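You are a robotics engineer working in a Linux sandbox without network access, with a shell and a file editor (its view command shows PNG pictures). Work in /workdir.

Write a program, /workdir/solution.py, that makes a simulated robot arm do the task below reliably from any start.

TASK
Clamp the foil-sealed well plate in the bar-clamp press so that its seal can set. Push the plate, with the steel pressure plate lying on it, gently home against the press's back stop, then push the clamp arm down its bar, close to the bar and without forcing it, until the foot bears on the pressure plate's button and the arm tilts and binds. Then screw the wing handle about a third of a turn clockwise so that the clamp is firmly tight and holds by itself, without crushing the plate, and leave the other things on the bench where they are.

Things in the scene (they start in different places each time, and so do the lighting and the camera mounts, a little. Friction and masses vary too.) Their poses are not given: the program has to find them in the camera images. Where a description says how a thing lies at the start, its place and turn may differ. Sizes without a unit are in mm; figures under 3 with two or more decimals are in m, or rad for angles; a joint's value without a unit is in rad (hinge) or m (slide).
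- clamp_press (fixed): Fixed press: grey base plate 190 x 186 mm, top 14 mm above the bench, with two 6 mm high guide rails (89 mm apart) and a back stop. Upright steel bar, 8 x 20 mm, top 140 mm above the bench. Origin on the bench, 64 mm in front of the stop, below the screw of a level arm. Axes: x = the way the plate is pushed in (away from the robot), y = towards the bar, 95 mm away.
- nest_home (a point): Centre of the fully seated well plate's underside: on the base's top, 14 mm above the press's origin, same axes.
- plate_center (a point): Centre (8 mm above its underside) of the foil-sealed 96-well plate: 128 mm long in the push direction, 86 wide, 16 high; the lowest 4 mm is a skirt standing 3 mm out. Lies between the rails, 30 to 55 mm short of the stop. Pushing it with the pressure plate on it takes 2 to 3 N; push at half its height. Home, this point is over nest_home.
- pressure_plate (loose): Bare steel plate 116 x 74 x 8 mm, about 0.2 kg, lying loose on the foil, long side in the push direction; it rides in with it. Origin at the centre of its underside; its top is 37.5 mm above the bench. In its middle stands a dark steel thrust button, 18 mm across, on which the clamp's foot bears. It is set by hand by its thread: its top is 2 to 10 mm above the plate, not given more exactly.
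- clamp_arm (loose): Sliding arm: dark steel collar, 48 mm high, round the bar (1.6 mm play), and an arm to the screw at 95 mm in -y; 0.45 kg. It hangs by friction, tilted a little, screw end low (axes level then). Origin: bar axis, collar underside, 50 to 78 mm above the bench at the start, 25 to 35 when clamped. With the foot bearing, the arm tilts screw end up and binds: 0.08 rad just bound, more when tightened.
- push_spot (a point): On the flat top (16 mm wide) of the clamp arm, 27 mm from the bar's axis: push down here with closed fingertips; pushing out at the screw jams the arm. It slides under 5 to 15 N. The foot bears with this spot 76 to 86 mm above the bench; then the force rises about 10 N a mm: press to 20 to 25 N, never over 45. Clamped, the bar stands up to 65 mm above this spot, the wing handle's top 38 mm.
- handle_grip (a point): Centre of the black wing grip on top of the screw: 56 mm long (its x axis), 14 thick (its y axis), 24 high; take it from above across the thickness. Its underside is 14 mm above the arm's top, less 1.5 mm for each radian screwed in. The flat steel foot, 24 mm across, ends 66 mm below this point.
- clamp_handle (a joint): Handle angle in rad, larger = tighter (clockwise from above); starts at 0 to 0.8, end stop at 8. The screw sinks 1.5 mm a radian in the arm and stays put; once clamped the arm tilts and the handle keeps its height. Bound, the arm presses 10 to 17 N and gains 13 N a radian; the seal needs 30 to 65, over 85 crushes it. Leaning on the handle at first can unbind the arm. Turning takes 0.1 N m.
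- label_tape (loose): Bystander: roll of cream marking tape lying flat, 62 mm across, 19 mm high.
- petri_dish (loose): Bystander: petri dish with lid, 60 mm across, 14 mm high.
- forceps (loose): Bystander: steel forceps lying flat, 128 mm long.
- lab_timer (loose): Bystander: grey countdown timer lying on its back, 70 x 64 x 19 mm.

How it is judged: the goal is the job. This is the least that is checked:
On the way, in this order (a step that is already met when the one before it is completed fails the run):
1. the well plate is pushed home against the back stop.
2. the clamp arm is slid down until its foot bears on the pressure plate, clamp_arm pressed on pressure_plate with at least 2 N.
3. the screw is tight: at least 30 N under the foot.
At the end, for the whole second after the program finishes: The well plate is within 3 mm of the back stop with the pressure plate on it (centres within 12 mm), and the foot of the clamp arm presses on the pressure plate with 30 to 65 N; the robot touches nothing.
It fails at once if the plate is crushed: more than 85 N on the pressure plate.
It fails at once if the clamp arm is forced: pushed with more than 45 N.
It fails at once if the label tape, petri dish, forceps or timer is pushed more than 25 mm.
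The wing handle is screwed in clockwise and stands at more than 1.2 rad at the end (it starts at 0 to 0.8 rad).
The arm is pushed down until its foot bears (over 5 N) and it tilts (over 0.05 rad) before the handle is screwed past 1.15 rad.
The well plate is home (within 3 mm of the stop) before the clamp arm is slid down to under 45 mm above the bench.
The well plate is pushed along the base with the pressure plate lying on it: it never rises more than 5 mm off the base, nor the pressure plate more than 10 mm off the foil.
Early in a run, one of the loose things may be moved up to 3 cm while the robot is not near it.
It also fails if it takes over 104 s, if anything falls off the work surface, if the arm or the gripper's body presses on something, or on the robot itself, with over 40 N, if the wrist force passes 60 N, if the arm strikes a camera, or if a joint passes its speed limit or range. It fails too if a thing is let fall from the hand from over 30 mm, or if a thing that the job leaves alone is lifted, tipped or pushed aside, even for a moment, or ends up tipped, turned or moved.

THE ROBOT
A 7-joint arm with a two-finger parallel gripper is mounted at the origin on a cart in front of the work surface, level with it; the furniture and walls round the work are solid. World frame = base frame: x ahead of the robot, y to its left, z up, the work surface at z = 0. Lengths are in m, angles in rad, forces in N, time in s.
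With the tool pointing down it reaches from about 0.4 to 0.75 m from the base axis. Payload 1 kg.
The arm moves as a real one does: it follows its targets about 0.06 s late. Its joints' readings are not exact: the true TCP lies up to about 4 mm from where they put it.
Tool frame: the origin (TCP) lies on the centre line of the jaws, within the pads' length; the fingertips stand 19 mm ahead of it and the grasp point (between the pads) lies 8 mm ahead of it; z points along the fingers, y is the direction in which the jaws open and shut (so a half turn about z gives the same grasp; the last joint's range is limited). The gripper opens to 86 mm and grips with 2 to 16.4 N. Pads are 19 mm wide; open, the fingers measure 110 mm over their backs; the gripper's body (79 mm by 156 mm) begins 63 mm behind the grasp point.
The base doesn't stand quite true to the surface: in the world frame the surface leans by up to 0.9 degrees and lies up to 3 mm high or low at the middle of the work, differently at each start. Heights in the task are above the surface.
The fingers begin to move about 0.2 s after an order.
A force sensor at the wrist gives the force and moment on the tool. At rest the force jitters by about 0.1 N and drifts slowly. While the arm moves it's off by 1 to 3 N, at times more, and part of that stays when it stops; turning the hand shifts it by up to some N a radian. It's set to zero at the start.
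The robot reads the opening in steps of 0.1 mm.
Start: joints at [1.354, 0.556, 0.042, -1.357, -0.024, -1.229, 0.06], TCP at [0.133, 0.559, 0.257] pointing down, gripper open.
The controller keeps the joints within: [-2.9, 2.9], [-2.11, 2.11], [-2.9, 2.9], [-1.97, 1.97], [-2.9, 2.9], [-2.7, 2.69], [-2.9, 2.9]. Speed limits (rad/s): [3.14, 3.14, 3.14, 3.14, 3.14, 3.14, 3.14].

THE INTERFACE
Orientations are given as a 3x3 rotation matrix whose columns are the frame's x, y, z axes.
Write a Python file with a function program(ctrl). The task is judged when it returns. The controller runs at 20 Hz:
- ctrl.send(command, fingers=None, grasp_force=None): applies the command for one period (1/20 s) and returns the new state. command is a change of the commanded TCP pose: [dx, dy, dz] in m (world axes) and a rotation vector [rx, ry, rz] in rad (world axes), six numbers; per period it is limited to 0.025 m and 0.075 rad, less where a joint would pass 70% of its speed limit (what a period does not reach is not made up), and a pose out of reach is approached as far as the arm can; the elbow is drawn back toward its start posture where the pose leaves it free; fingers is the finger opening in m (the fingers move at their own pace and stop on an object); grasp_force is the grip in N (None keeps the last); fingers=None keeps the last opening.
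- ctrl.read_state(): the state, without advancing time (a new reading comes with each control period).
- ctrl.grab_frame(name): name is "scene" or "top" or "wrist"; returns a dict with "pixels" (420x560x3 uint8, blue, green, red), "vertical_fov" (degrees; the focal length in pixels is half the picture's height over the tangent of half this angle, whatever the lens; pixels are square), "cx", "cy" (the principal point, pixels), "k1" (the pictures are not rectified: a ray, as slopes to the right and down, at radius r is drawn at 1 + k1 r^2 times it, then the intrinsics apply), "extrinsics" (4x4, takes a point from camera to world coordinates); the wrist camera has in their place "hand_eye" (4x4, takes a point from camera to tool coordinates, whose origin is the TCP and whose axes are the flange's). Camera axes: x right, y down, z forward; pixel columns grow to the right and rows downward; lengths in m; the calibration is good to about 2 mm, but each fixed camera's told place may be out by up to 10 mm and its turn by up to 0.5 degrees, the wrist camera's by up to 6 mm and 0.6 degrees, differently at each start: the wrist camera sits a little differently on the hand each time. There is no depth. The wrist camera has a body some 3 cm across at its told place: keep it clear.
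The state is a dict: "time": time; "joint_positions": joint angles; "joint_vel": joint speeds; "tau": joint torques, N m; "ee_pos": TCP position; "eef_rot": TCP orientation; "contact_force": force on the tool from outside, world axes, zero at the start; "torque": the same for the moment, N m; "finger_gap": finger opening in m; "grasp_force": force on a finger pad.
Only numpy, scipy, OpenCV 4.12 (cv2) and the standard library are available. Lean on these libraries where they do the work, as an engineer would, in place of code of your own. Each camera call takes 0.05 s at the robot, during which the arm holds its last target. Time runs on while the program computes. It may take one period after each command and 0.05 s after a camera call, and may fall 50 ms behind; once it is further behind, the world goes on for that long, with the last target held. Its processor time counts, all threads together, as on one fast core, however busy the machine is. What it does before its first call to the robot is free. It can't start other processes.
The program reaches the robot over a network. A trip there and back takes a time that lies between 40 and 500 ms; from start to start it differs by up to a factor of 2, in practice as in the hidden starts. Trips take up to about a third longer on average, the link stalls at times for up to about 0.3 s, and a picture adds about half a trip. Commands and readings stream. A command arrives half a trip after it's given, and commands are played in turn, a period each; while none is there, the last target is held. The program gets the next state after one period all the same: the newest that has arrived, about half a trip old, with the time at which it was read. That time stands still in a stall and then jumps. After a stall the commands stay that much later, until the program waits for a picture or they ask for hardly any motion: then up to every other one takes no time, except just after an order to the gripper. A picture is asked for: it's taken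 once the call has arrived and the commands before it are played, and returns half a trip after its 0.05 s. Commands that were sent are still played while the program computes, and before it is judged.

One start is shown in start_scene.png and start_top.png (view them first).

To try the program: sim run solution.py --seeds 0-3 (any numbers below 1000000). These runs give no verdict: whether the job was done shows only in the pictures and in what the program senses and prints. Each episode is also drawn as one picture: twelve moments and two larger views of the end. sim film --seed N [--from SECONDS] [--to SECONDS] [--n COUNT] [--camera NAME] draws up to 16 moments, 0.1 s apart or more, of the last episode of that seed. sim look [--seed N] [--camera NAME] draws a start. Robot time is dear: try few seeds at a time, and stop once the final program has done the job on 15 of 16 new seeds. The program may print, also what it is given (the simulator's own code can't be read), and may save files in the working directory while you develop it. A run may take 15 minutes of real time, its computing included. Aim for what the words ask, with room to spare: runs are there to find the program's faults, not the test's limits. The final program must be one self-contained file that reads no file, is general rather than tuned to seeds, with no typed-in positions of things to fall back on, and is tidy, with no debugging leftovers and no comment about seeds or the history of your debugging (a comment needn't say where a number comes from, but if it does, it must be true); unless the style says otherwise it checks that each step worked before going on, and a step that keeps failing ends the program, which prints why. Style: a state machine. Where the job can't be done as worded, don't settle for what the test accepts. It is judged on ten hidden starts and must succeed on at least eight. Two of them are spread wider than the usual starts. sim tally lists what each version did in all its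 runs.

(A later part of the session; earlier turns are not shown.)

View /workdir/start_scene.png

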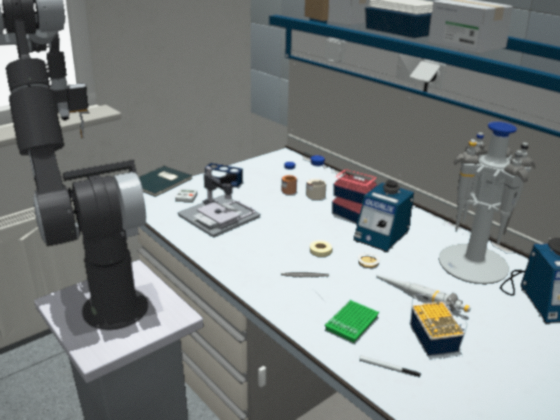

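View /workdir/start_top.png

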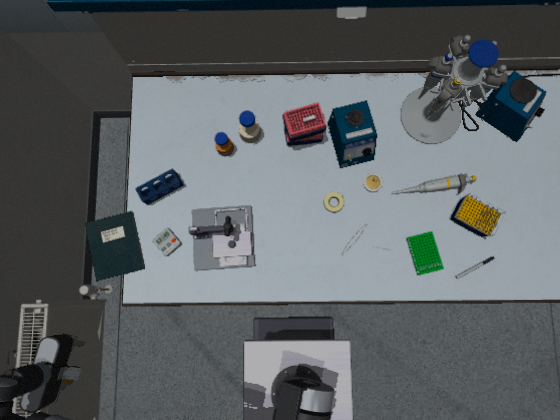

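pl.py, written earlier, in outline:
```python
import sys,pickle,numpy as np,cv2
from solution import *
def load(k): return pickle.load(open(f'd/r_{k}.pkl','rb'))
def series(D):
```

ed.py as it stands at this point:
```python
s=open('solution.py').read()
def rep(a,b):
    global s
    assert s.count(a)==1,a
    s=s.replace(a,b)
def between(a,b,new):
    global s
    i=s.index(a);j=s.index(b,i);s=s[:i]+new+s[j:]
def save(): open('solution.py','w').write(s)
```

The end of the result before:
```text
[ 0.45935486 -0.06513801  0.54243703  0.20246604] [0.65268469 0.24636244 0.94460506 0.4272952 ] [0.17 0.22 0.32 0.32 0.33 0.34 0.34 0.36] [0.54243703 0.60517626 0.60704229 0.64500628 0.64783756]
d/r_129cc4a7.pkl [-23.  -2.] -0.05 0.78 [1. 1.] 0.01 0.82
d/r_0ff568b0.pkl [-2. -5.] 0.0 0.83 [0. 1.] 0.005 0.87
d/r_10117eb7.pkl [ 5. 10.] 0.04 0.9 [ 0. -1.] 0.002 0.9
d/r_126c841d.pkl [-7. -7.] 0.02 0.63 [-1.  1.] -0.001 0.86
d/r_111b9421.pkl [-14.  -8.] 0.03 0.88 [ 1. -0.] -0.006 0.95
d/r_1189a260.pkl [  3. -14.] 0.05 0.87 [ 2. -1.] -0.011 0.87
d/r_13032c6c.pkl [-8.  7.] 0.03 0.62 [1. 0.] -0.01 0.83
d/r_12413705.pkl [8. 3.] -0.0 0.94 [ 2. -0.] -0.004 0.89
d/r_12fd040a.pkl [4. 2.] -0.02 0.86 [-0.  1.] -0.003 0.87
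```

```bash
cd /workdir; cat solution.py; cat > t7.py <<'E'
from pl import *
import glob
ims=[]
for k in sorted(glob.glob('d/r_*.pkl')):
    D=pickle.load(open(k,'rb'));S=series(D);m,F=S['m'],S['F'];n=np.linalg.norm(F,axis=1)
    push=(m[:,2]<26);spot=(abs(m[:,1]-68)<5)&(m[:,2]<128)&(abs(m[:,0])<9);grip=(S['gap']>10)&(S['gap']<25)&(m[:,2]<120)
    other=~(push|spot|grip);i=np.argmax(n*other);g=np.where(grip)[0][:60]
    print(k[4:12],'push %.1f spot %.1f grip %.1f lean-first %.1f other %.1f @%.1fs'%(n[push].max(),n[spot].max(),n[grip].max(),F[g,2].max(),n[i],S['t'][i]),'q7 %.2f %.2f q4 %.3f'%(S['q'][:,6].min(),S['q'][:,6].max(),S['q'][:,3].min()))
    a,b=D['fr'][0][1]['pixels'],D['fr'][-1][1]['pixels'];ims.append(np.dstack([a[...,1],b[...,1],b[...,1]])[110:310,110:450])
cv2.imwrite('m.png',cv2.resize(np.vstack([np.hstack(ims[i:i+3]) for i in (0,3,6)]),None,fx=1.6,fy=1.6))
E
python3 t7.py
```

View /workdir/m.png

```text
"""Clamp a foil-sealed well plate in a bar-clamp press.

A state machine: find the press, survey it with the wrist camera, push the plate home,
push the clamp arm down until it binds, then screw the wing handle tight. Each step is
checked before the next begins. Dimensions of parts are in the press's frame.
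"""
from collections import Counter, deque, namedtuple
from itertools import product

import cv2
import numpy as np
from scipy.ndimage import gaussian_filter1d
from scipy.optimize import least_squares
from scipy.spatial.transform import Rotation

MM = 1e-3
PERIOD = 0.05

# The robot.
SHOULDER = np.array([0, 0, 282 * MM])
WRIST_TO_TIP = 309 * MM
TCP_TO_TIP = 19 * MM
TIP_HALF_SIZE = np.array([9, 8.3]) * MM
BODY_CENTRE = np.array([0, 0, -134]) * MM  # from the fingertips, in the tool's axes
BODY_HALF_SIZE = np.array([39.5, 78, 60]) * MM
LAST_JOINT_ROOM = 2.83
FOLDED_REACH = 452 * MM  # shoulder to wrist; any nearer and the elbow swings aside
NEAREST_REACH = 382 * MM
SWING_PER_METRE = 11.5  # what that swing takes from the last joint's angle
OPEN, AJAR, SHUT = 86 * MM, 50 * MM, 0.0
GRIP_FORCE = 16.0
WORK_MIDDLE, WORK_REACH = (0.56, 0.06), 0.24  # the square of bench that is searched for the press

# The press. Straight edges, in mm, are given as
# (axis of the normal, place, from, to, height, +1 if brighter on the side of larger values).
BASE_EDGES = [(0, -112, -58, 116, 12, -1), (0, 78, -58, 116, 12, 1),
              (1, -64, -106, 72, 12, -1), (1, 122, -106, 72, 12, 1)]
ARM_EDGES = [(0, -9, 20, 105, 112, -1), (0, 9, 20, 105, 112, 1)]
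GUIDE_EDGES = [(0, 64, -42, 42, 23, 1), (0, 69.5, -42, 42, 23, -1),
               (1, 44.5, 40, 62, 20, 1), (1, 50, 40, 62, 20, -1),
               (1, -50, 40, 62, 20, 1), (1, -44.5, 40, 62, 20, -1)]
BAR_EDGES = [(0, -4, 87, 103, 140, 1), (0, 4, 87, 103, 140, -1),
             (1, 85, -2.5, 2.5, 140, 1), (1, 105, -2.5, 2.5, 140, -1)]
WING_EDGES = [(0, -27.4, -3.5, 3.5, 7, -1), (0, 27.4, -3.5, 3.5, 7, 1)] + [
    (1, 6.7 * side, lo, lo + 10, 7, side) for side in (-1, 1) for lo in (-24, 14)]
# Points on the side of the raised clamp arm and its handle that faces the robot.
OVERHEAD = np.array([(x, y, z) for z in (100, 130, 160) for x, y in
                     [(-28, -7), (-29, 7), (-24, 17), (-15, 25), (-12, -12)]]
                    + [(-10, y, z) for y in range(20, 115, 10) for z in (95, 126)]) * MM
BASE_MIDDLE = np.array([-17, 29, 0]) * MM
PLATE_HALF_LENGTH = 64 * MM
PLATE_WALL = 61 * MM
FOIL_EDGE, FOIL_HEIGHT = 63.5 * MM, 30 * MM
PUSH_HEIGHT = 22.5 * MM
SPOT_Y = 68 * MM
BAR_TOP = 140 * MM
SPOT_BEARING = (76 * MM, 86 * MM)
SPOT_TO_HANDLE = 28.5 * MM
HANDLE_SWAY = 35 * MM  # how far the handle moves towards the bar for each radian of tilt
BOUND_TILT = 0.08
TILT_PER_RADIAN = 1.5 / 95

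# The job.
CLEAR_HEIGHT = 180 * MM
SURVEY_HEIGHT = 235 * MM
SEAT_FORCE = 8.0
BIND_FORCE = 23.0
TURN = 2.25  # 10 to 17 N when bound, plus 13 N a radian, makes 39 to 46 N
GRIP_TWIST = 0.07  # the hand turns this much further than the handle does
HANDLE_PULL = 1.5
HANDLE_GIVE = np.array([0.22, 0.22, 0.1]) * MM  # per newton, in one lag of the link
MIN_TORQUE_RISE = 0.04
MAX_TRIES = 3
LAST_START = 96.0


class StepFailed(Exception):
    """A step did not work; `retry` names the state to go back to, if there is one."""

    def __init__(self, reason, retry=None):
        super().__init__(reason)
        self.retry = retry


# ---------------------------------------------------------------- geometry

def rot(vector):
    return Rotation.from_rotvec(vector).as_matrix()


def rotvec(matrix):
    return Rotation.from_matrix(matrix).as_rotvec()


def pose(position=(0, 0, 0), rotation=np.eye(3)):
    out = np.eye(4)
    out[:3, :3], out[:3, 3] = rotation, position
    return out


def nudge(x):
    """Rigid motion from three shifts and a rotation vector."""
    return pose(x[:3], rot(x[3:6]))


def apply(transform, points):
    return np.asarray(points) @ transform[:3, :3].T + transform[:3, 3]


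def heading(matrix):
    return np.arctan2(matrix[1, 0], matrix[0, 0])


def tool_rotation(yaw, lean):
    """Tool pointing down, turned by `yaw` about its axis, then leant by a world rotation vector."""
    return rot(lean) @ rot([0, 0, yaw]) @ np.diag([1.0, -1.0, -1.0])


def ease(u):
    """Minimum-jerk progress from 0 to 1."""
    return u ** 3 * (10 - 15 * u + 6 * u * u)


# ---------------------------------------------------------------- vision

MOUNT_SPREAD = np.array([4 * MM] * 3 + [0.007] * 3)
ARM_SPREAD = np.array([0.5 * MM] * 3 + [0.0015] * 3)


class View:
    """One picture with its lens model and, for the wrist camera, the tool's pose."""

    def __init__(self, frame, tool=None, gap=None):
        image = cv2.GaussianBlur(frame["pixels"].astype(np.float32), (0, 0), 0.7)
        self.log = np.log(image.mean(axis=2) + 12)
        self.root = np.sqrt(image.mean(axis=2)) / 5
        tint = np.log(image + 12) - self.log[..., None]
        self.colour = np.linalg.norm(tint - np.median(tint[::4, ::4], axis=(0, 1)), axis=2)
        self.orange = (image[..., 2] - image[..., 0]) / 60
        self.focal = image.shape[0] / 2 / np.tan(np.radians(frame["vertical_fov"]) / 2)
        self.centre = np.array([frame["cx"], frame["cy"]])
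        self.k1 = frame["k1"]
        self.mount = np.array(frame["extrinsics" if tool is None else "hand_eye"])
        self.tool, self.gap = tool, gap

    def project(self, camera, points):
        """Pixels of points that are given in the same frame as the camera's pose."""
        local = (points - camera[:3, 3]) @ camera[:3, :3]
        slope = local[..., :2] / np.maximum(local[..., 2:], 1e-3)
        r2 = np.minimum((slope ** 2).sum(-1, keepdims=True), 1.0)
        return self.centre + self.focal * slope * (1 + self.k1 * r2)

    def plane(self, camera, xs, ys, z, image=None):
        """Log brightness, or another image, on a level grid, indexed [x, y]."""
        grid = np.stack(np.broadcast_arrays(xs[:, None], ys, z), -1)
        return sample(self.log if image is None else image, self.project(camera, grid))


def sample(image, px):
    """Image values at a 2D array of pixel positions; NaN outside the picture."""
    return cv2.remap(image, px.astype(np.float32), None, cv2.INTER_LINEAR,
                     borderMode=cv2.BORDER_CONSTANT, borderValue=np.nan)


def vote_for_press(view, camera, edges, centre, reach, yaws, cell):
    """Level press pose near `centre` that best explains the edges and the black handle.

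    Returns the pose and a score of at most 1.
    """
    n, rim = int(reach / cell), int(0.13 / cell)
    steps = np.arange(-n - rim, n + rim + 1) * cell
    darkest, bench = np.percentile(view.log[::2, ::2], (0.5, 85))

    def mean_over(image, middle, size):
        i, j = rim + np.round(np.array(middle) * MM / cell).astype(int)
        box = tuple(int(s * MM / cell) | 1 for s in size[::-1])
        return cv2.blur(np.nan_to_num(image), box)[i:i + 2 * n + 1, j:j + 2 * n + 1]

    best, best_score = None, -np.inf
    for yaw in yaws:
        frame = pose([centre[0], centre[1], 0], rot([0, 0, yaw]))
        local = np.linalg.inv(frame) @ camera
        dark = (bench - view.plane(local, steps, steps, 135 * MM)) / (bench - darkest)
        black = np.clip((dark - 0.5) / 0.25, 0, 1)
        coloured = np.clip(view.plane(local, steps, steps, 135 * MM, view.colour) / 0.1 - 1, 0, 1)
        # The handle is black, but little else of the press is, and none of it is coloured.
        score = (2 * mean_over(black * (1 - coloured), (0, 0), (12, 12))
                 - 3 * mean_over(np.maximum(black, coloured), (-17, 29), (170, 170)))
        slopes = {z: np.tanh(np.array(np.gradient(view.plane(local, steps, steps, z * MM))) / 0.05)
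                  for z in {edge[4] for edge in edges}}
        for axis, place, lo, hi, z, sign in edges:
            middle, size = np.roll([place, (lo + hi) / 2], axis), np.roll([0, hi - lo], axis)
            # A shadow beside an edge reverses its contrast, so that counts too, but less.
            score += np.abs(sign * mean_over(slopes[z][axis], middle, size) + 0.2) - 0.2
        i, j = np.unravel_index(score.argmax(), score.shape)
        if score[i, j] > best_score:
            best, best_score = frame @ pose([(i - n) * cell, (j - n) * cell, 0]), score[i, j]
    return best, best_score / (len(edges) + 2)


def edge_points(edges, spacing):
    """Points along straight edges, and tangents that have the brighter side on their right."""
    points, normals = [], []
    for axis, place, lo, hi, z, sign in edges:
        for along in np.linspace(lo, hi, max(3, int((hi - lo) / spacing))):
            points.append([*np.roll([place, along], axis), z])
            normals.append([*np.roll([sign, 0], axis), 0])
    return np.array(points) * MM, np.cross([0.0, 0.0, 1.0], normals)


BASE_POINTS = edge_points(BASE_EDGES, 8)
GUIDE_POINTS = edge_points(GUIDE_EDGES, 5)
BAR_POINTS = edge_points(BAR_EDGES, 3)
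WING_POINTS = edge_points(WING_EDGES, 1.5)
PRESS_POINT_COUNT = len(BASE_POINTS[0]) + len(GUIDE_POINTS[0]) + len(BAR_POINTS[0])


def pad_outline(gap):
    """Points and tangents round both orange pads as the wrist camera sees them (tool frame)."""
    corners = np.array([[8.7, 0, 16], [-8.7, 0, 16], [-8.7, 0, -9], [-8.7, 3, -9],
                        [8.7, 3, -9], [8.7, 3, 16]]) * MM + [0, gap / 2, 0]
    points, tangents = [], []
    for loop in (corners, (corners * [1, -1, 1])[::-1]):
        for a, b in zip(loop, np.roll(loop, -1, axis=0)):
            length = np.linalg.norm(b - a)
            for share in np.linspace(0.2, 0.8, 6) if length > 5 * MM else (0.4, 0.6):
                points.append(a + share * (b - a))
                tangents.append((a - b) / length)
    return np.array(points), np.array(tangents)


def match_edges(view, image, camera, outline, radius, either_way=False):
    """Look up to `radius` pixels across each point of an outline for a step in `image`.

    Returns a function of the camera's pose that gives the misses, in pixels, of those found.
    """
    points, tangents = outline
    px = view.project(camera, points)
    along = view.project(camera, points + tangents * MM) - px
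    along /= np.linalg.norm(along, axis=1, keepdims=True)
    normal = np.c_[-along[:, 1], along[:, 0]]
    offsets = np.arange(-radius - 1, radius + 1.01, 0.25)
    line = px[:, None] + offsets[:, None] * normal[:, None]
    profile = sum(sample(image, line + k * along[:, None]) for k in (-1.5, 0, 1.5)) / 3
    slope = 4 * np.nan_to_num(gaussian_filter1d(profile, 1.5, axis=1, order=1, mode="nearest"))
    if either_way:
        slope = np.abs(slope)
    inner, offsets = slope[:, 1:-1], offsets[1:-1]
    peak = (inner >= slope[:, :-2]) & (inner > slope[:, 2:]) & (inner > 0.02)
    strength = peak * np.minimum(inner, 0.12) * np.exp(-(offsets / radius) ** 2)
    found = strength.max(axis=1) > 0
    target = (px + offsets[strength.argmax(axis=1), None] * normal)[found]
    points, normal = points[found], normal[found]
    return lambda camera: ((view.project(camera, points) - target) * normal).sum(axis=1)


def match_press(view, camera, radius):
    """Like match_edges, for all the fixed edges of the press."""
    parts = [match_edges(view, view.root, camera, BASE_POINTS, radius, either_way=radius < 4),
             match_edges(view, view.root, camera, GUIDE_POINTS, radius),
             match_edges(view, view.root, camera, BAR_POINTS, radius)]
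    return lambda camera: np.concatenate([part(camera) for part in parts])


def soften(miss, scale):
    """Pixel misses as residuals whose squares are a Cauchy loss."""
    return np.sign(miss) * np.sqrt(np.log1p((miss / scale) ** 2))


def refine(residuals, x):
    return least_squares(residuals, x, x_scale=1e-3, max_nfev=4).x


def fit_mount(view):
    """First estimate of the wrist camera's place on the hand, from where it sees the pads."""
    x, pads = np.zeros(3), pad_outline(view.gap)
    for radius in (30, 15, 8, 4):
        miss = match_edges(view, view.orange, view.mount @ pose(x), pads, radius)
        x = least_squares(lambda x: soften(miss(view.mount @ pose(x)), radius / 2), x, x_scale=MM).x
    return view.mount @ pose(x)


def fit_press(views, press, mount):
    """Fit the press's pose and the wrist camera's mount to several pictures together.

    The pads tie the camera to the fingers, the press's edges tie the press to the camera.
    Returns the press's pose, the mount, the camera's poses in the press's frame, and the
    shares of the press's and the pads' edge points that fit.
    """
    told, pads = views[0].mount, pad_outline(views[0].gap)
    x = np.zeros(12 + 6 * len(views))
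    x[6:9] = (np.linalg.inv(told) @ mount)[:3, 3]

    def unpack(x):
        moves = [pose(m[:3], r) for m, r in zip(x.reshape(-1, 6), rot(x.reshape(-1, 6)[:, 3:]))]
        placed, mount = press @ moves[0], told @ moves[1]
        inverse = np.linalg.inv(placed)
        return placed, mount, [inverse @ v.tool @ slip @ mount for v, slip in zip(views, moves[2:])]

    def misses(mount, cameras):
        return (np.concatenate([miss(camera) for miss, camera in zip(on_press, cameras)]),
                np.concatenate([miss(mount) for miss in on_pads]))

    def residuals(x):
        placed, mount, cameras = unpack(x)
        return np.r_[soften(np.concatenate(misses(mount, cameras)), radius / 3), placed[2, :2] / 0.012,
                     x[6:12] / MOUNT_SPREAD, (x[12:].reshape(-1, 6) / ARM_SPREAD).ravel()]

    for radius in (9, 5, 3, 2):
        _, mount, cameras = unpack(x)
        on_pads = [match_edges(v, v.orange, mount, pads, radius) for v in views]
        on_press = [match_press(v, camera, radius) for v, camera in zip(views, cameras)]
        x = refine(residuals, x)
    placed, mount, cameras = unpack(x)
    fitting = [(np.abs(miss) < 1).sum() / len(views) for miss in misses(mount, cameras)]
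    return placed, mount, cameras, fitting[0] / PRESS_POINT_COUNT, fitting[1] / len(pads[0])


def register(view, press, mount):
    """The camera's pose in the press's frame, with the arm's small errors fitted away."""
    start, x = np.linalg.inv(press) @ view.tool, np.zeros(6)
    for radius in (5, 3, 2):
        miss = match_press(view, start @ nudge(x) @ mount, radius)
        x = refine(lambda x: np.r_[soften(miss(start @ nudge(x) @ mount), radius / 3),
                                   x / (2 * ARM_SPREAD)], x)
    return start @ nudge(x) @ mount


def find_button(views, cameras):
    """Place (x, y) of the dark button on the pressure plate, and its contrast."""
    xs, ys = np.arange(-105, 15) * MM, np.arange(-45, 46) * MM
    angles = np.linspace(0, 2 * np.pi, 32, endpoint=False)
    steps = []
    for view, camera in zip(views, cameras):
        flat = view.plane(camera, xs, ys, 40 * MM)

        def ring(radius, angle):
            i, j = 14 + np.round(radius * np.array([np.cos(angle), np.sin(angle)])).astype(int)
            return flat[i:i + len(xs) - 28, j:j + len(ys) - 28]

        steps += [np.clip(np.nan_to_num(ring(13, a) - ring(8, a)), -0.3, 0.3) / 0.3 for a in angles]
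< truncated lines 342-526 >
...ll):
        """One period at an angle, pulling up with `pull`; returns the torque that resists."""
        arm = self.arm
        if self.closed() and not arm.stalled():
            load = arm.force() - self.idle_force + pull * self.up
            self.give = np.clip(self.give + load * HANDLE_GIVE * PERIOD / arm.lag, -8 * MM, 8 * MM)
        tilt = turned * TILT_PER_RADIAN * self.towards_bar
        arm.step(self.place + self.give + HANDLE_SWAY * tilt, self.yaw - turned,
                 self.lean + np.cross(self.up, tilt), SHUT)
        return (arm.state["torque"] - self.idle_torque) @ self.up

    def release(self):
        self.arm.wait(0.6 + self.arm.lag, AJAR)
        self.arm.move(self.arm.tip + 70 * MM * self.up)


Posture = namedtuple("Posture", "turn y first home pitches")


def bearing(press, point):
    """Roughly the last joint's angle with the tool over a point, its x along the press's."""
    x, y, _ = apply(press, point)
    return np.arctan2(y, x) - heading(press) + 0.03


def plan_push(press, plate_x, sides):
    """The hand's posture for pushing the plate home.

    The camera goes behind the fingers, the hand turning round to one of `sides`, as far as
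    the last joint allows. Of the postures within reach, the one is taken that keeps the
    gripper's body clear of the clamp arm and its handle with the least elbow swing.
    """
    def reach(x, y, pitch):
        wrist = [x - WRIST_TO_TIP * np.sin(pitch), y, PUSH_HEIGHT + WRIST_TO_TIP * np.cos(pitch)]
        return np.linalg.norm(apply(press, wrist) - SHOULDER)

    best, best_score = None, -np.inf
    first = plate_x - PLATE_HALF_LENGTH - 21 * MM
    for side, y, pitch in product(sides, np.arange(-20, 21, 10) * MM, np.arange(-0.03, 0.19, 0.03)):
        nearest = reach(-PLATE_WALL - 10 * MM, y, pitch)
        shortfall = min(nearest, FOLDED_REACH) - reach(first, y, pitch)
        first_pitch = pitch - max(shortfall, 0) / WRIST_TO_TIP
        swing = SWING_PER_METRE * max(FOLDED_REACH - nearest, 0)
        angles = [bearing(press, [x, y, 0]) for x in (first, -PLATE_WALL)]
        if side > 0:
            turn = min(np.pi, min(angles) - swing + LAST_JOINT_ROOM)
        else:
            turn = max(-np.pi, max(angles) - LAST_JOINT_ROOM)
        home = -PLATE_WALL - TIP_HALF_SIZE @ np.abs([np.cos(turn), np.sin(turn)])
        local = (OVERHEAD - [home, y, PUSH_HEIGHT]) @ tool_rotation(turn, [0, -pitch, 0])
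        clearance = (np.abs(local - BODY_CENTRE) - BODY_HALF_SIZE).max(axis=1).min()
        score = (min(clearance, 13 * MM) + 0.05 * (clearance - abs(y))
                 - 6 * MM * swing - max(NEAREST_REACH - nearest, 0))
        if score > best_score:
            best, best_score = Posture(turn, y, first, home, (first_pitch, pitch)), score
    return best


# ---------------------------------------------------------------- the job

class Job:
    """The states. Each returns the next one, or raises StepFailed."""

    def __init__(self, ctrl):
        self.arm = Arm(ctrl)
        self.failures = Counter()
        self.rough_press = self.press = self.mount = None
        self.side = None  # which way round the hand turns from the press's heading
        self.plate_x = None
        self.handle = self.handle_height = self.handle_angle = self.goal_angle = None
        self.grip = None

    def run(self):
        state = self.find_press
        while state is not None:
            try:
                if self.arm.state["time"] > LAST_START:
                    raise StepFailed("out of time")
                state = state()
            except StepFailed as failure:
                self.failures[state] += 1
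                self.report(f"{state.__name__} failed: {failure}")
                if failure.retry is None or self.failures[state] >= MAX_TRIES:
                    self.report("giving up; the plate is not known to be clamped")
                    return
                state = failure.retry
        self.report("done: the plate is clamped")

    def report(self, text):
        print(f"{self.arm.state['time']:5.1f} s  {text}")

    # Helpers in the press's frame.

    def at(self, x, y, z):
        return apply(self.press, [x, y, z])

    def local(self, point):
        return apply(np.linalg.inv(self.press), point)

    def axis(self, index):
        return self.press[:3, index]

    def yaw(self, turn):
        return heading(self.press) + turn

    def lean(self, about_x=0.0, about_y=0.0):
        """Lean that squares the tool to the press and then tips it about the press's axes."""
        return np.cross([0, 0, 1], self.axis(2)) + about_x * self.axis(0) + about_y * self.axis(1)

    def rise(self):
        x, y, _ = self.local(self.arm.tip)
        self.arm.move(self.at(x, y, CLEAR_HEIGHT))

    def look(self, target, turn, height, back, fingers=None):
        """Picture taken with the fingertips at `height`, `back` short of a point of the press."""
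        x, y = target[:2] - back * np.array([np.cos(turn), np.sin(turn)])
        self.arm.move(self.at(x, y, height), self.yaw(turn), self.lean(), fingers, speed=0.2)
        self.arm.settle()
        view = self.arm.picture()
        self.arm.resync()
        return view

    def measure_handle(self, state, tilt, angles):
        """Look at the handle from straight above and update its place and angle.

        Returns how far it stands towards the bar: a hanging arm holds it about 2 mm away
        from the bar, a bound one about 2 mm towards it.
        """
        turn = np.copysign(np.pi / 2, self.arm.yaw - self.yaw(0))
        height = CLEAR_HEIGHT + 15 * MM * self.failures[state]
        view = self.look(np.array([0, 2 * MM]), turn, height, 54 * MM, OPEN)
        camera = register(view, self.press, self.mount)
        place, angle, fit = find_handle(view, camera, self.handle_height, tilt, angles)
        if fit < 0.4:
            raise StepFailed("the handle is not seen", state)
        self.handle = apply(view.tool @ self.mount @ np.linalg.inv(camera), place)
        self.handle_angle = angle
        self.report(f"handle at {angle:.2f} rad, {place[1] / MM:.1f} mm towards the bar")
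        return place[1]

    # States.

    def find_press(self):
        view = self.arm.picture("top")
        self.rough_press, score = vote_for_press(view, view.mount, BASE_EDGES + ARM_EDGES, WORK_MIDDLE,
                                                 WORK_REACH, np.arange(-0.7, 0.71, 0.05), 4 * MM)
        if score < 0.35:
            raise StepFailed(f"no press in the top picture (score {score:.2f})", self.find_press)
        return self.survey

    def survey(self):
        """Measure the press, the camera's mount and the plate from three sides."""
        height = SURVEY_HEIGHT + 20 * MM * self.failures[self.survey]
        self.press = self.rough_press
        views = [self.look(BASE_MIDDLE, 0.0, height, 30 * MM, OPEN)]
        mount = fit_mount(views[0])
        self.press, _ = vote_for_press(views[0], views[0].tool @ mount, BASE_EDGES + GUIDE_EDGES[:2],
                                       self.press[:2, 3], 45 * MM,
                                       self.yaw(np.arange(-0.1, 0.11, 0.02)), 2 * MM)
        last = plan_push(self.press, -45 * MM, (-1, 1)).turn
        self.side = np.sign(last)
        views += [self.look(BASE_MIDDLE, turn, height, 30 * MM) for turn in (last / 2, last)]
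        self.press, self.mount, cameras, press_fit, pad_fit = fit_press(views, self.press, mount)
        if min(press_fit, pad_fit) < 0.45:
            raise StepFailed(f"poor fit of the press ({press_fit:.2f}) or the pads ({pad_fit:.2f})",
                             self.survey)
        (self.plate_x, _), contrast = find_button(views, cameras)
        if contrast < 0.2:
            raise StepFailed("the pressure plate's button is not seen", self.survey)
        self.report(f"press at ({self.press[0, 3]:.3f}, {self.press[1, 3]:.3f}), turned {self.yaw(0):.2f} rad "
                    f"(fit {press_fit:.2f}); plate {-self.plate_x / MM:.0f} mm short of home")
        return self.push_plate

    def push_plate(self):
        arm = self.arm
        turn, y, first, home, pitches = plan_push(self.press, self.plate_x, [self.side])
        length = home - first

        def lean_at(travel):
            return self.lean(about_y=-np.interp(travel, (0, length), pitches))

        arm.move(self.at(first, y, CLEAR_HEIGHT), self.yaw(turn), lean_at(0), SHUT)
        arm.move(self.at(first, y, PUSH_HEIGHT + 20 * MM))
        if not arm.trim():
            self.rise()
            raise StepFailed("cannot reach behind the plate", self.push_plate)
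        arm.move(self.at(first, y, PUSH_HEIGHT), speed=0.02)
        arm.settle()
        seated = arm.push(self.axis(0), length - 5 * MM, length + 12 * MM, SEAT_FORCE, 3 / MM, 12 * MM, lean_at)
        short = home - self.local(arm.measured_tip())[0]
        arm.move(arm.tip + 3 * MM * self.axis(2) - 15 * MM * self.axis(0), lean=lean_at(length - 15 * MM))
        self.rise()
        if not seated:
            raise StepFailed("the fingers met no stop")
        if abs(short) > 5 * MM:
            self.plate_x = min(-short, 0.0)
            raise StepFailed(f"the plate stopped {short / MM:.1f} mm short of home", self.push_plate)
        return self.check_plate

    def check_plate(self):
        view = self.look(BASE_MIDDLE, self.side * 2.4, SURVEY_HEIGHT, 15 * MM)
        place, contrast = find_plate(view, register(view, self.press, self.mount), -3 * MM, 7 * MM)
        if contrast < 0.02:
            self.report("plate home by touch; its edge does not show in the picture")
        elif place < -2.5 * MM:
            self.plate_x = place
            raise StepFailed(f"the plate is seen {-place / MM:.1f} mm short of home", self.push_plate)
        else:
            self.report(f"plate home (seen {abs(place) / MM:.1f} mm from it)")
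        return self.lower_arm

    def lower_arm(self):
        arm, first = self.arm, BAR_TOP + 5 * MM
        turn = np.copysign(np.pi / 2, arm.yaw - self.yaw(0))
        arm.move(self.at(0, SPOT_Y, first + 5 * MM), self.yaw(turn), self.lean(), SHUT)
        if not arm.trim():
            self.rise()
            raise StepFailed("cannot reach the clamp arm", self.lower_arm)
        arm.move(self.at(0, SPOT_Y, first))
        lowest, highest = SPOT_BEARING
        pressed = arm.push(-self.axis(2), first - highest - 3 * MM, first - lowest + 15 * MM,
                           BIND_FORCE, 5 / MM, 11 * MM)
        height = self.local(arm.measured_tip())[2]
        arm.move(arm.tip + 10 * MM * self.axis(2), speed=0.01)
        self.rise()
        if not pressed:
            raise StepFailed("the foot met nothing", self.lower_arm)
        if not lowest - 4 * MM < height < highest + 4 * MM:
            raise StepFailed(f"the clamp arm stopped at the wrong height, {height / MM:.0f} mm", self.lower_arm)
        self.report(f"the foot bears with the push spot {height / MM:.1f} mm above the bench")
        self.handle_height = height + SPOT_TO_HANDLE
        return self.check_bound

    def check_bound(self):
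        middle = 0.4 if self.handle_angle is None else self.handle_angle
        if self.measure_handle(self.check_bound, BOUND_TILT, middle + np.arange(-0.9, 0.9, 0.05)) < 0:
            raise StepFailed("the clamp arm has not tilted and bound", self.lower_arm)
        self.goal_angle = self.handle_angle + TURN
        return self.grip_handle

    def grip_handle(self):
        arm = self.arm
        # Of the two equal grasps, take the one that centres the turn in the last joint's range.
        halfway = bearing(self.press, [0, 0, 0]) + (self.handle_angle + self.goal_angle) / 2
        turn = np.pi * np.round(halfway / np.pi) - self.handle_angle
        lean = self.lean(about_x=-BOUND_TILT)
        up = rot(lean)[:, 2]
        # The pads take the upper half of the wing; lower down they would close on its round hub.
        place = self.handle - 3 * MM * up
        arm.move(place + 50 * MM * up, self.yaw(turn), lean, AJAR)
        arm.move(place + 6 * MM * up, speed=0.04)
        if not arm.trim():
            self.rise()
            raise StepFailed("cannot reach the handle", self.check_clamp)
        arm.move(place, speed=0.012)
        arm.settle()
        self.grip = Grip(arm, up, self.axis(1))
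        for _ in range(int((0.7 + arm.lag) / PERIOD)):
            self.grip.hold(0.0, HANDLE_PULL)
        for _ in range(20):
            if not self.grip.closed():
                self.grip.hold(0.0, HANDLE_PULL)
        gap = arm.state["finger_gap"]
        if not (self.grip.closed() and gap > 11 * MM):
            self.grip.release()
            raise StepFailed(f"the fingers closed to {gap / MM:.0f} mm, not on the wing", self.check_clamp)
        return self.turn_handle

    def turn_handle(self):
        angle = self.goal_angle - self.handle_angle + GRIP_TWIST
        shares = (1 - np.cos(np.linspace(0, np.pi, int((1 + angle / 0.45) / PERIOD)))) / 2
        # A slight pull at first keeps the hand from leaning on the handle and unbinding the arm.
        torques = [self.grip.hold(share * angle, HANDLE_PULL * max(1 - 2 * share, 0)) for share in shares]
        self.grip.release()
        self.handle_angle = self.goal_angle
        fifths = [np.median(part) for part in np.array_split(torques, 5)]
        self.report(f"turned {angle:.2f} rad; the torque went from {fifths[1]:.2f} to {fifths[4]:.2f} N m")
        if angle > 0.8 * TURN and fifths[4] - fifths[1] < MIN_TORQUE_RISE:
            raise StepFailed("the screw took up no load", self.lower_arm)
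        return self.check_clamp

    def check_clamp(self):
        sway = self.measure_handle(self.check_clamp, BOUND_TILT + TURN * TILT_PER_RADIAN,
                                   self.goal_angle + np.arange(-2.55, 0.55, 0.05))
        if sway < 0:
            raise StepFailed("the clamp arm has come unbound", self.lower_arm)
        if self.handle_angle < self.goal_angle - 0.3:
            raise StepFailed("the handle has not turned far enough", self.grip_handle)
        return None


def program(ctrl):
    Job(ctrl).run()
0ff568b0 push 8.6 spot 24.7 grip 8.0 lean-first 1.1 other 5.1 @12.4s q7 -2.82 0.16 q4 -1.958
10117eb7 push 6.0 spot 22.7 grip 16.9 lean-first 0.5 other 6.2 @2.6s q7 -2.04 2.73 q4 -1.963
111b9421 push 7.6 spot 23.1 grip 8.0 lean-first 1.6 other 3.2 @2.9s q7 -0.42 2.75 q4 -1.965
1189a260 push 7.6 spot 24.8 grip 7.3 lean-first 0.3 other 2.8 @2.6s q7 -0.11 2.76 q4 -1.958
12413705 push 6.3 spot 23.0 grip 8.1 lean-first 1.7 other 4.6 @26.4s q7 -0.11 2.78 q4 -1.915
126c841d push 8.6 spot 24.1 grip 8.3 lean-first 0.9 other 7.5 @2.5s q7 -2.82 0.27 q4 -1.960
129cc4a7 push 8.4 spot 23.7 grip 7.9 lean-first 0.9 other 2.9 @1.9s q7 -2.79 0.18 q4 -1.956
12fd040a push 8.5 spot 23.2 grip 15.5 lean-first 3.0 other 3.2 @3.0s q7 -2.90 0.45 q4 -1.968
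13032c6c push 8.6 spot 23.5 grip 7.6 lean-first 0.4 other 3.6 @3.2s q7 -2.17 2.78 q4 -1.883
```

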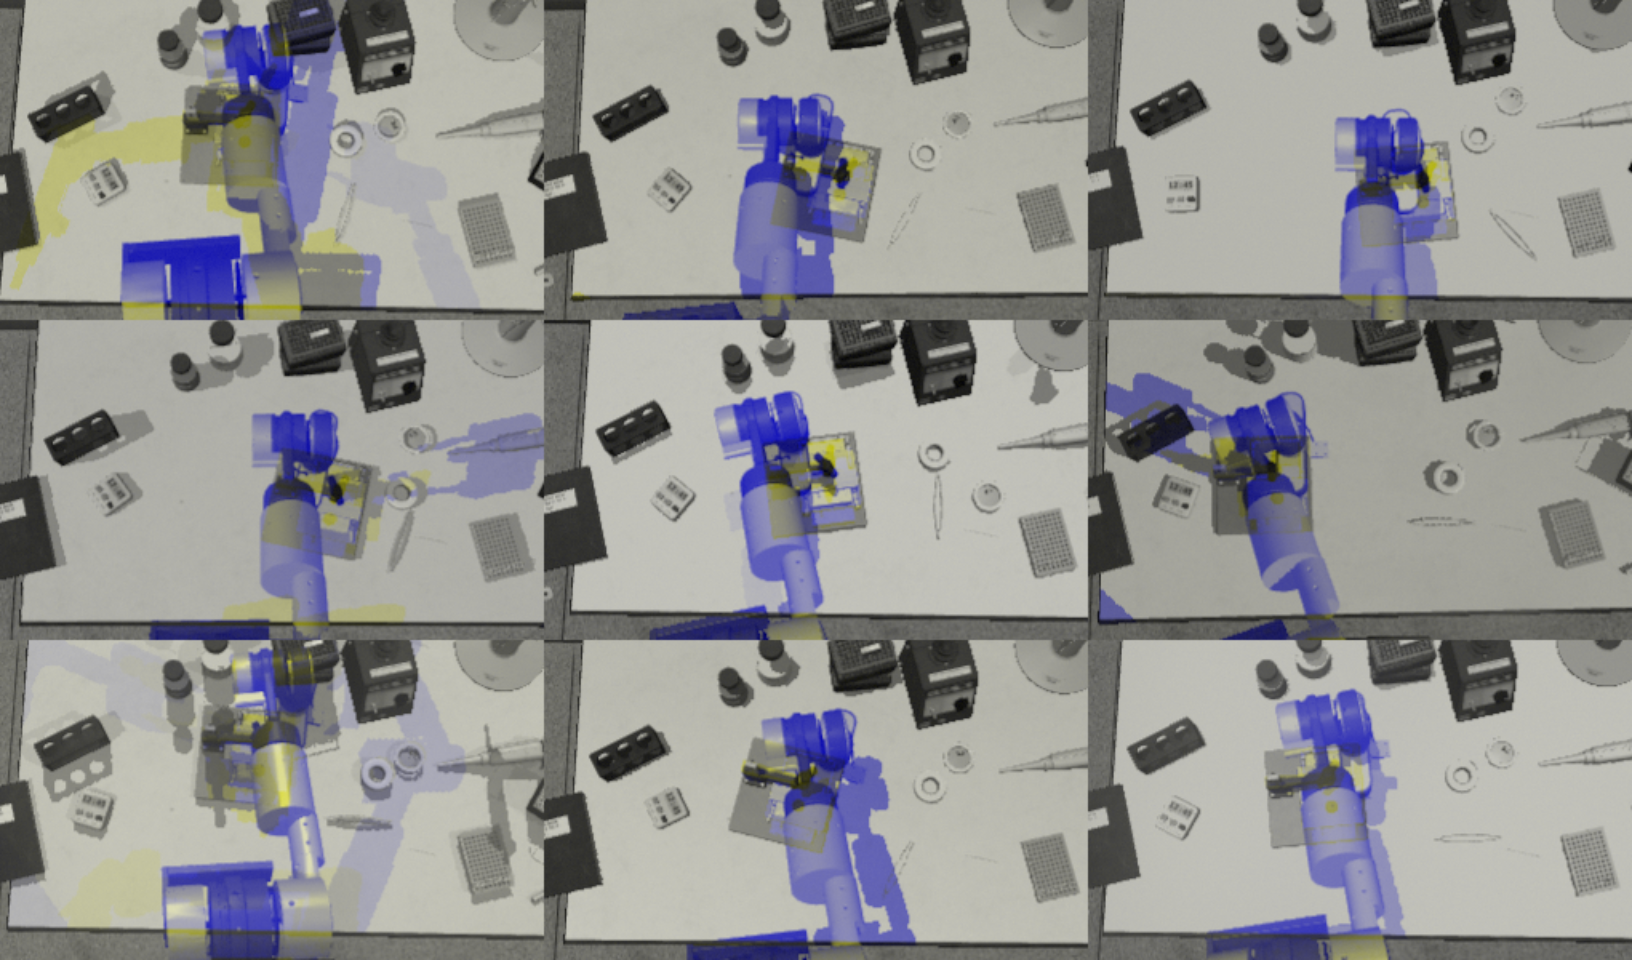

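```bash
cd /workdir; python3 - <<'E'
from pl import *
np.set_printoptions(precision=1,suppress=True)
S=series(load('0ff568b0'))
for i in np.where((S['t']>12.0)&(S['t']<12.75))[0]: print(round(S['t'][i],2),S['m'][i],S['F'][i])
from ed import *
rep("(self.plate_x, _), contrast = find_button(views, cameras)","(self.plate_x, aside), contrast = find_button(views, cameras)")
rep('''self.survey)
        self.report(f"press at''','''self.survey)
        if abs(aside) > 12 * MM:
            raise StepFailed(f"the pressure plate lies {abs(aside) / MM:.0f} mm off centre", self.survey)
        self.report(f"press at''')
rep("(0.56, 0.06), 0.24  # the square of bench that is searched for the press","(0.56, 0.06), 0.24  # the part of the bench that the arm can work on")
rep("NEAREST_REACH = 382 * MM\nSWING_PER_METRE = 11.5  # what that swing takes from the last joint's angle\n","SWING_PER_METRE = 11.5  # what that swing takes from the last joint's angle\nNEAREST_REACH = 382 * MM\n")
rep("LAST_START = 96.0","LAST_START = 96.0  # no step is begun later than this")
save()
E
sim run solution.py --seeds 2000-2003
```

```text
12.01 [ 15.3  26.6 235.6] [-0.2 -0.4  0.7]
12.08 [ 16.4  27.  235.5] [-0.3 -0.5  1.2]
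12.12 [ 16.6  26.9 234.3] [ 1.1 -0.1  2.5]
12.16 [ 14.1  26.4 231.5] [ 1.2 -0.3  0.9]
12.16 [ 14.1  26.4 231.5] [ 1.2 -0.3  0.9]
12.27 [  5.2  24.6 226.5] [ 0.6 -0.3  0.5]
12.32 [ -1.   23.4 224.7] [0.5 0.  0.1]
12.38 [ -7.4  22.3 224.4] [-3.9 -1.   0.5]
12.42 [ -4.3  23.4 224.1] [4.2 1.2 2.7]
12.47 [-10.   21.7 220.8] [ 1.1 -1.2  0.9]
12.5 [-17.5  19.7 218.2] [-1.4 -1.   0.5]
12.57 [-27.9  17.9 214.3] [ 0.6 -0.7  1.6]
12.62 [-38.6  16.1 210.6] [-0.6 -1.2  0.6]
12.68 [-49.3  13.9 206.5] [ 0.1 -0.2  1.3]
12.72 [-57.   12.2 203.5] [-0.2 -0.1  2. ]
seed 2000: ran (64.47 s, 0.48 s of it while the program computed)
  peaks (forces smoothed over 0.04 s; joint_speed as a share of its limit): {'wrist_N': 23.97, 'joint_speed': 0.47}
  printed:
     11.3 s  press at (0.568, 0.114), turned 0.02 rad (fit 0.85); plate 39 mm short of home
     27.7 s  plate home (seen 0.5 mm from it)
     42.6 s  the foot bears with the push spot 77.8 mm above the bench
     44.8 s  handle at 0.29 rad, 2.0 mm towards the bar
     59.7 s  turned 2.32 rad; the torque went from 0.16 to 0.28 N m
     63.0 s  handle at 2.56 rad, 3.2 mm towards the bar
     63.0 s  done: the plate is clamped
seed 2001: ran (65.45 s, 0.53 s of it while the program computed)
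  peaks (forces smoothed over 0.04 s; joint_speed as a share of its limit): {'wrist_N': 23.06, 'joint_speed': 0.42}
  printed:
     11.4 s  press at (0.567, 0.064), turned 0.25 rad (fit 0.90); plate 44 mm short of home
     29.6 s  plate home (seen 0.2 mm from it)
     43.8 s  the foot bears with the push spot 81.5 mm above the bench
     45.4 s  handle at 0.38 rad, 1.4 mm towards the bar
     60.6 s  turned 2.32 rad; the torque went from 0.16 to 0.26 N m
     64.0 s  handle at 2.63 rad, 2.7 mm towards the bar
     64.0 s  done: the plate is clamped
seed 2002: ran (66.98 s, 0.69 s of it while the program computed)
  peaks (forces smoothed over 0.04 s; joint_speed as a share of its limit): {'wrist_N': 23.59, 'joint_speed': 0.46}
  printed:
     11.4 s  press at (0.582, 0.181), turned -0.16 rad (fit 0.80); plate 38 mm short of home
     29.8 s  plate home (seen 0.5 mm from it)
     44.4 s  the foot bears with the push spot 81.3 mm above the bench
     46.5 s  handle at 0.36 rad, 2.0 mm towards the bar
     62.0 s  turned 2.32 rad; the torque went from 0.15 to 0.29 N m
     65.5 s  handle at 2.61 rad, 3.3 mm towards the bar
     65.5 s  done: the plate is clamped
seed 2003: ran (65.08 s, 0.53 s of it while the program computed)
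  peaks (forces smoothed over 0.04 s; joint_speed as a share of its limit): {'wrist_N': 23.7, 'joint_speed': 0.43}
  printed:
     11.5 s  press at (0.516, 0.114), turned 0.26 rad (fit 0.90); plate 34 mm short of home
     29.2 s  plate home (seen 0.5 mm from it)
     43.0 s  the foot bears with the push spot 81.6 mm above the bench
     44.8 s  handle at 0.01 rad, 1.6 mm towards the bar
     60.1 s  turned 2.32 rad; the torque went from 0.15 to 0.30 N m
     63.5 s  handle at 2.25 rad, 3.4 mm towards the bar
     63.5 s  done: the plate is clamped
seed 2000 drawn, picture: /workdir/pics/film_17_2000.png
seed 2001 drawn, picture: /workdir/pics/film_17_2001.png
seed 2002 drawn, picture: /workdir/pics/film_17_2002.png
seed 2003 drawn, picture: /workdir/pics/film_17_2003.png
4 run
```

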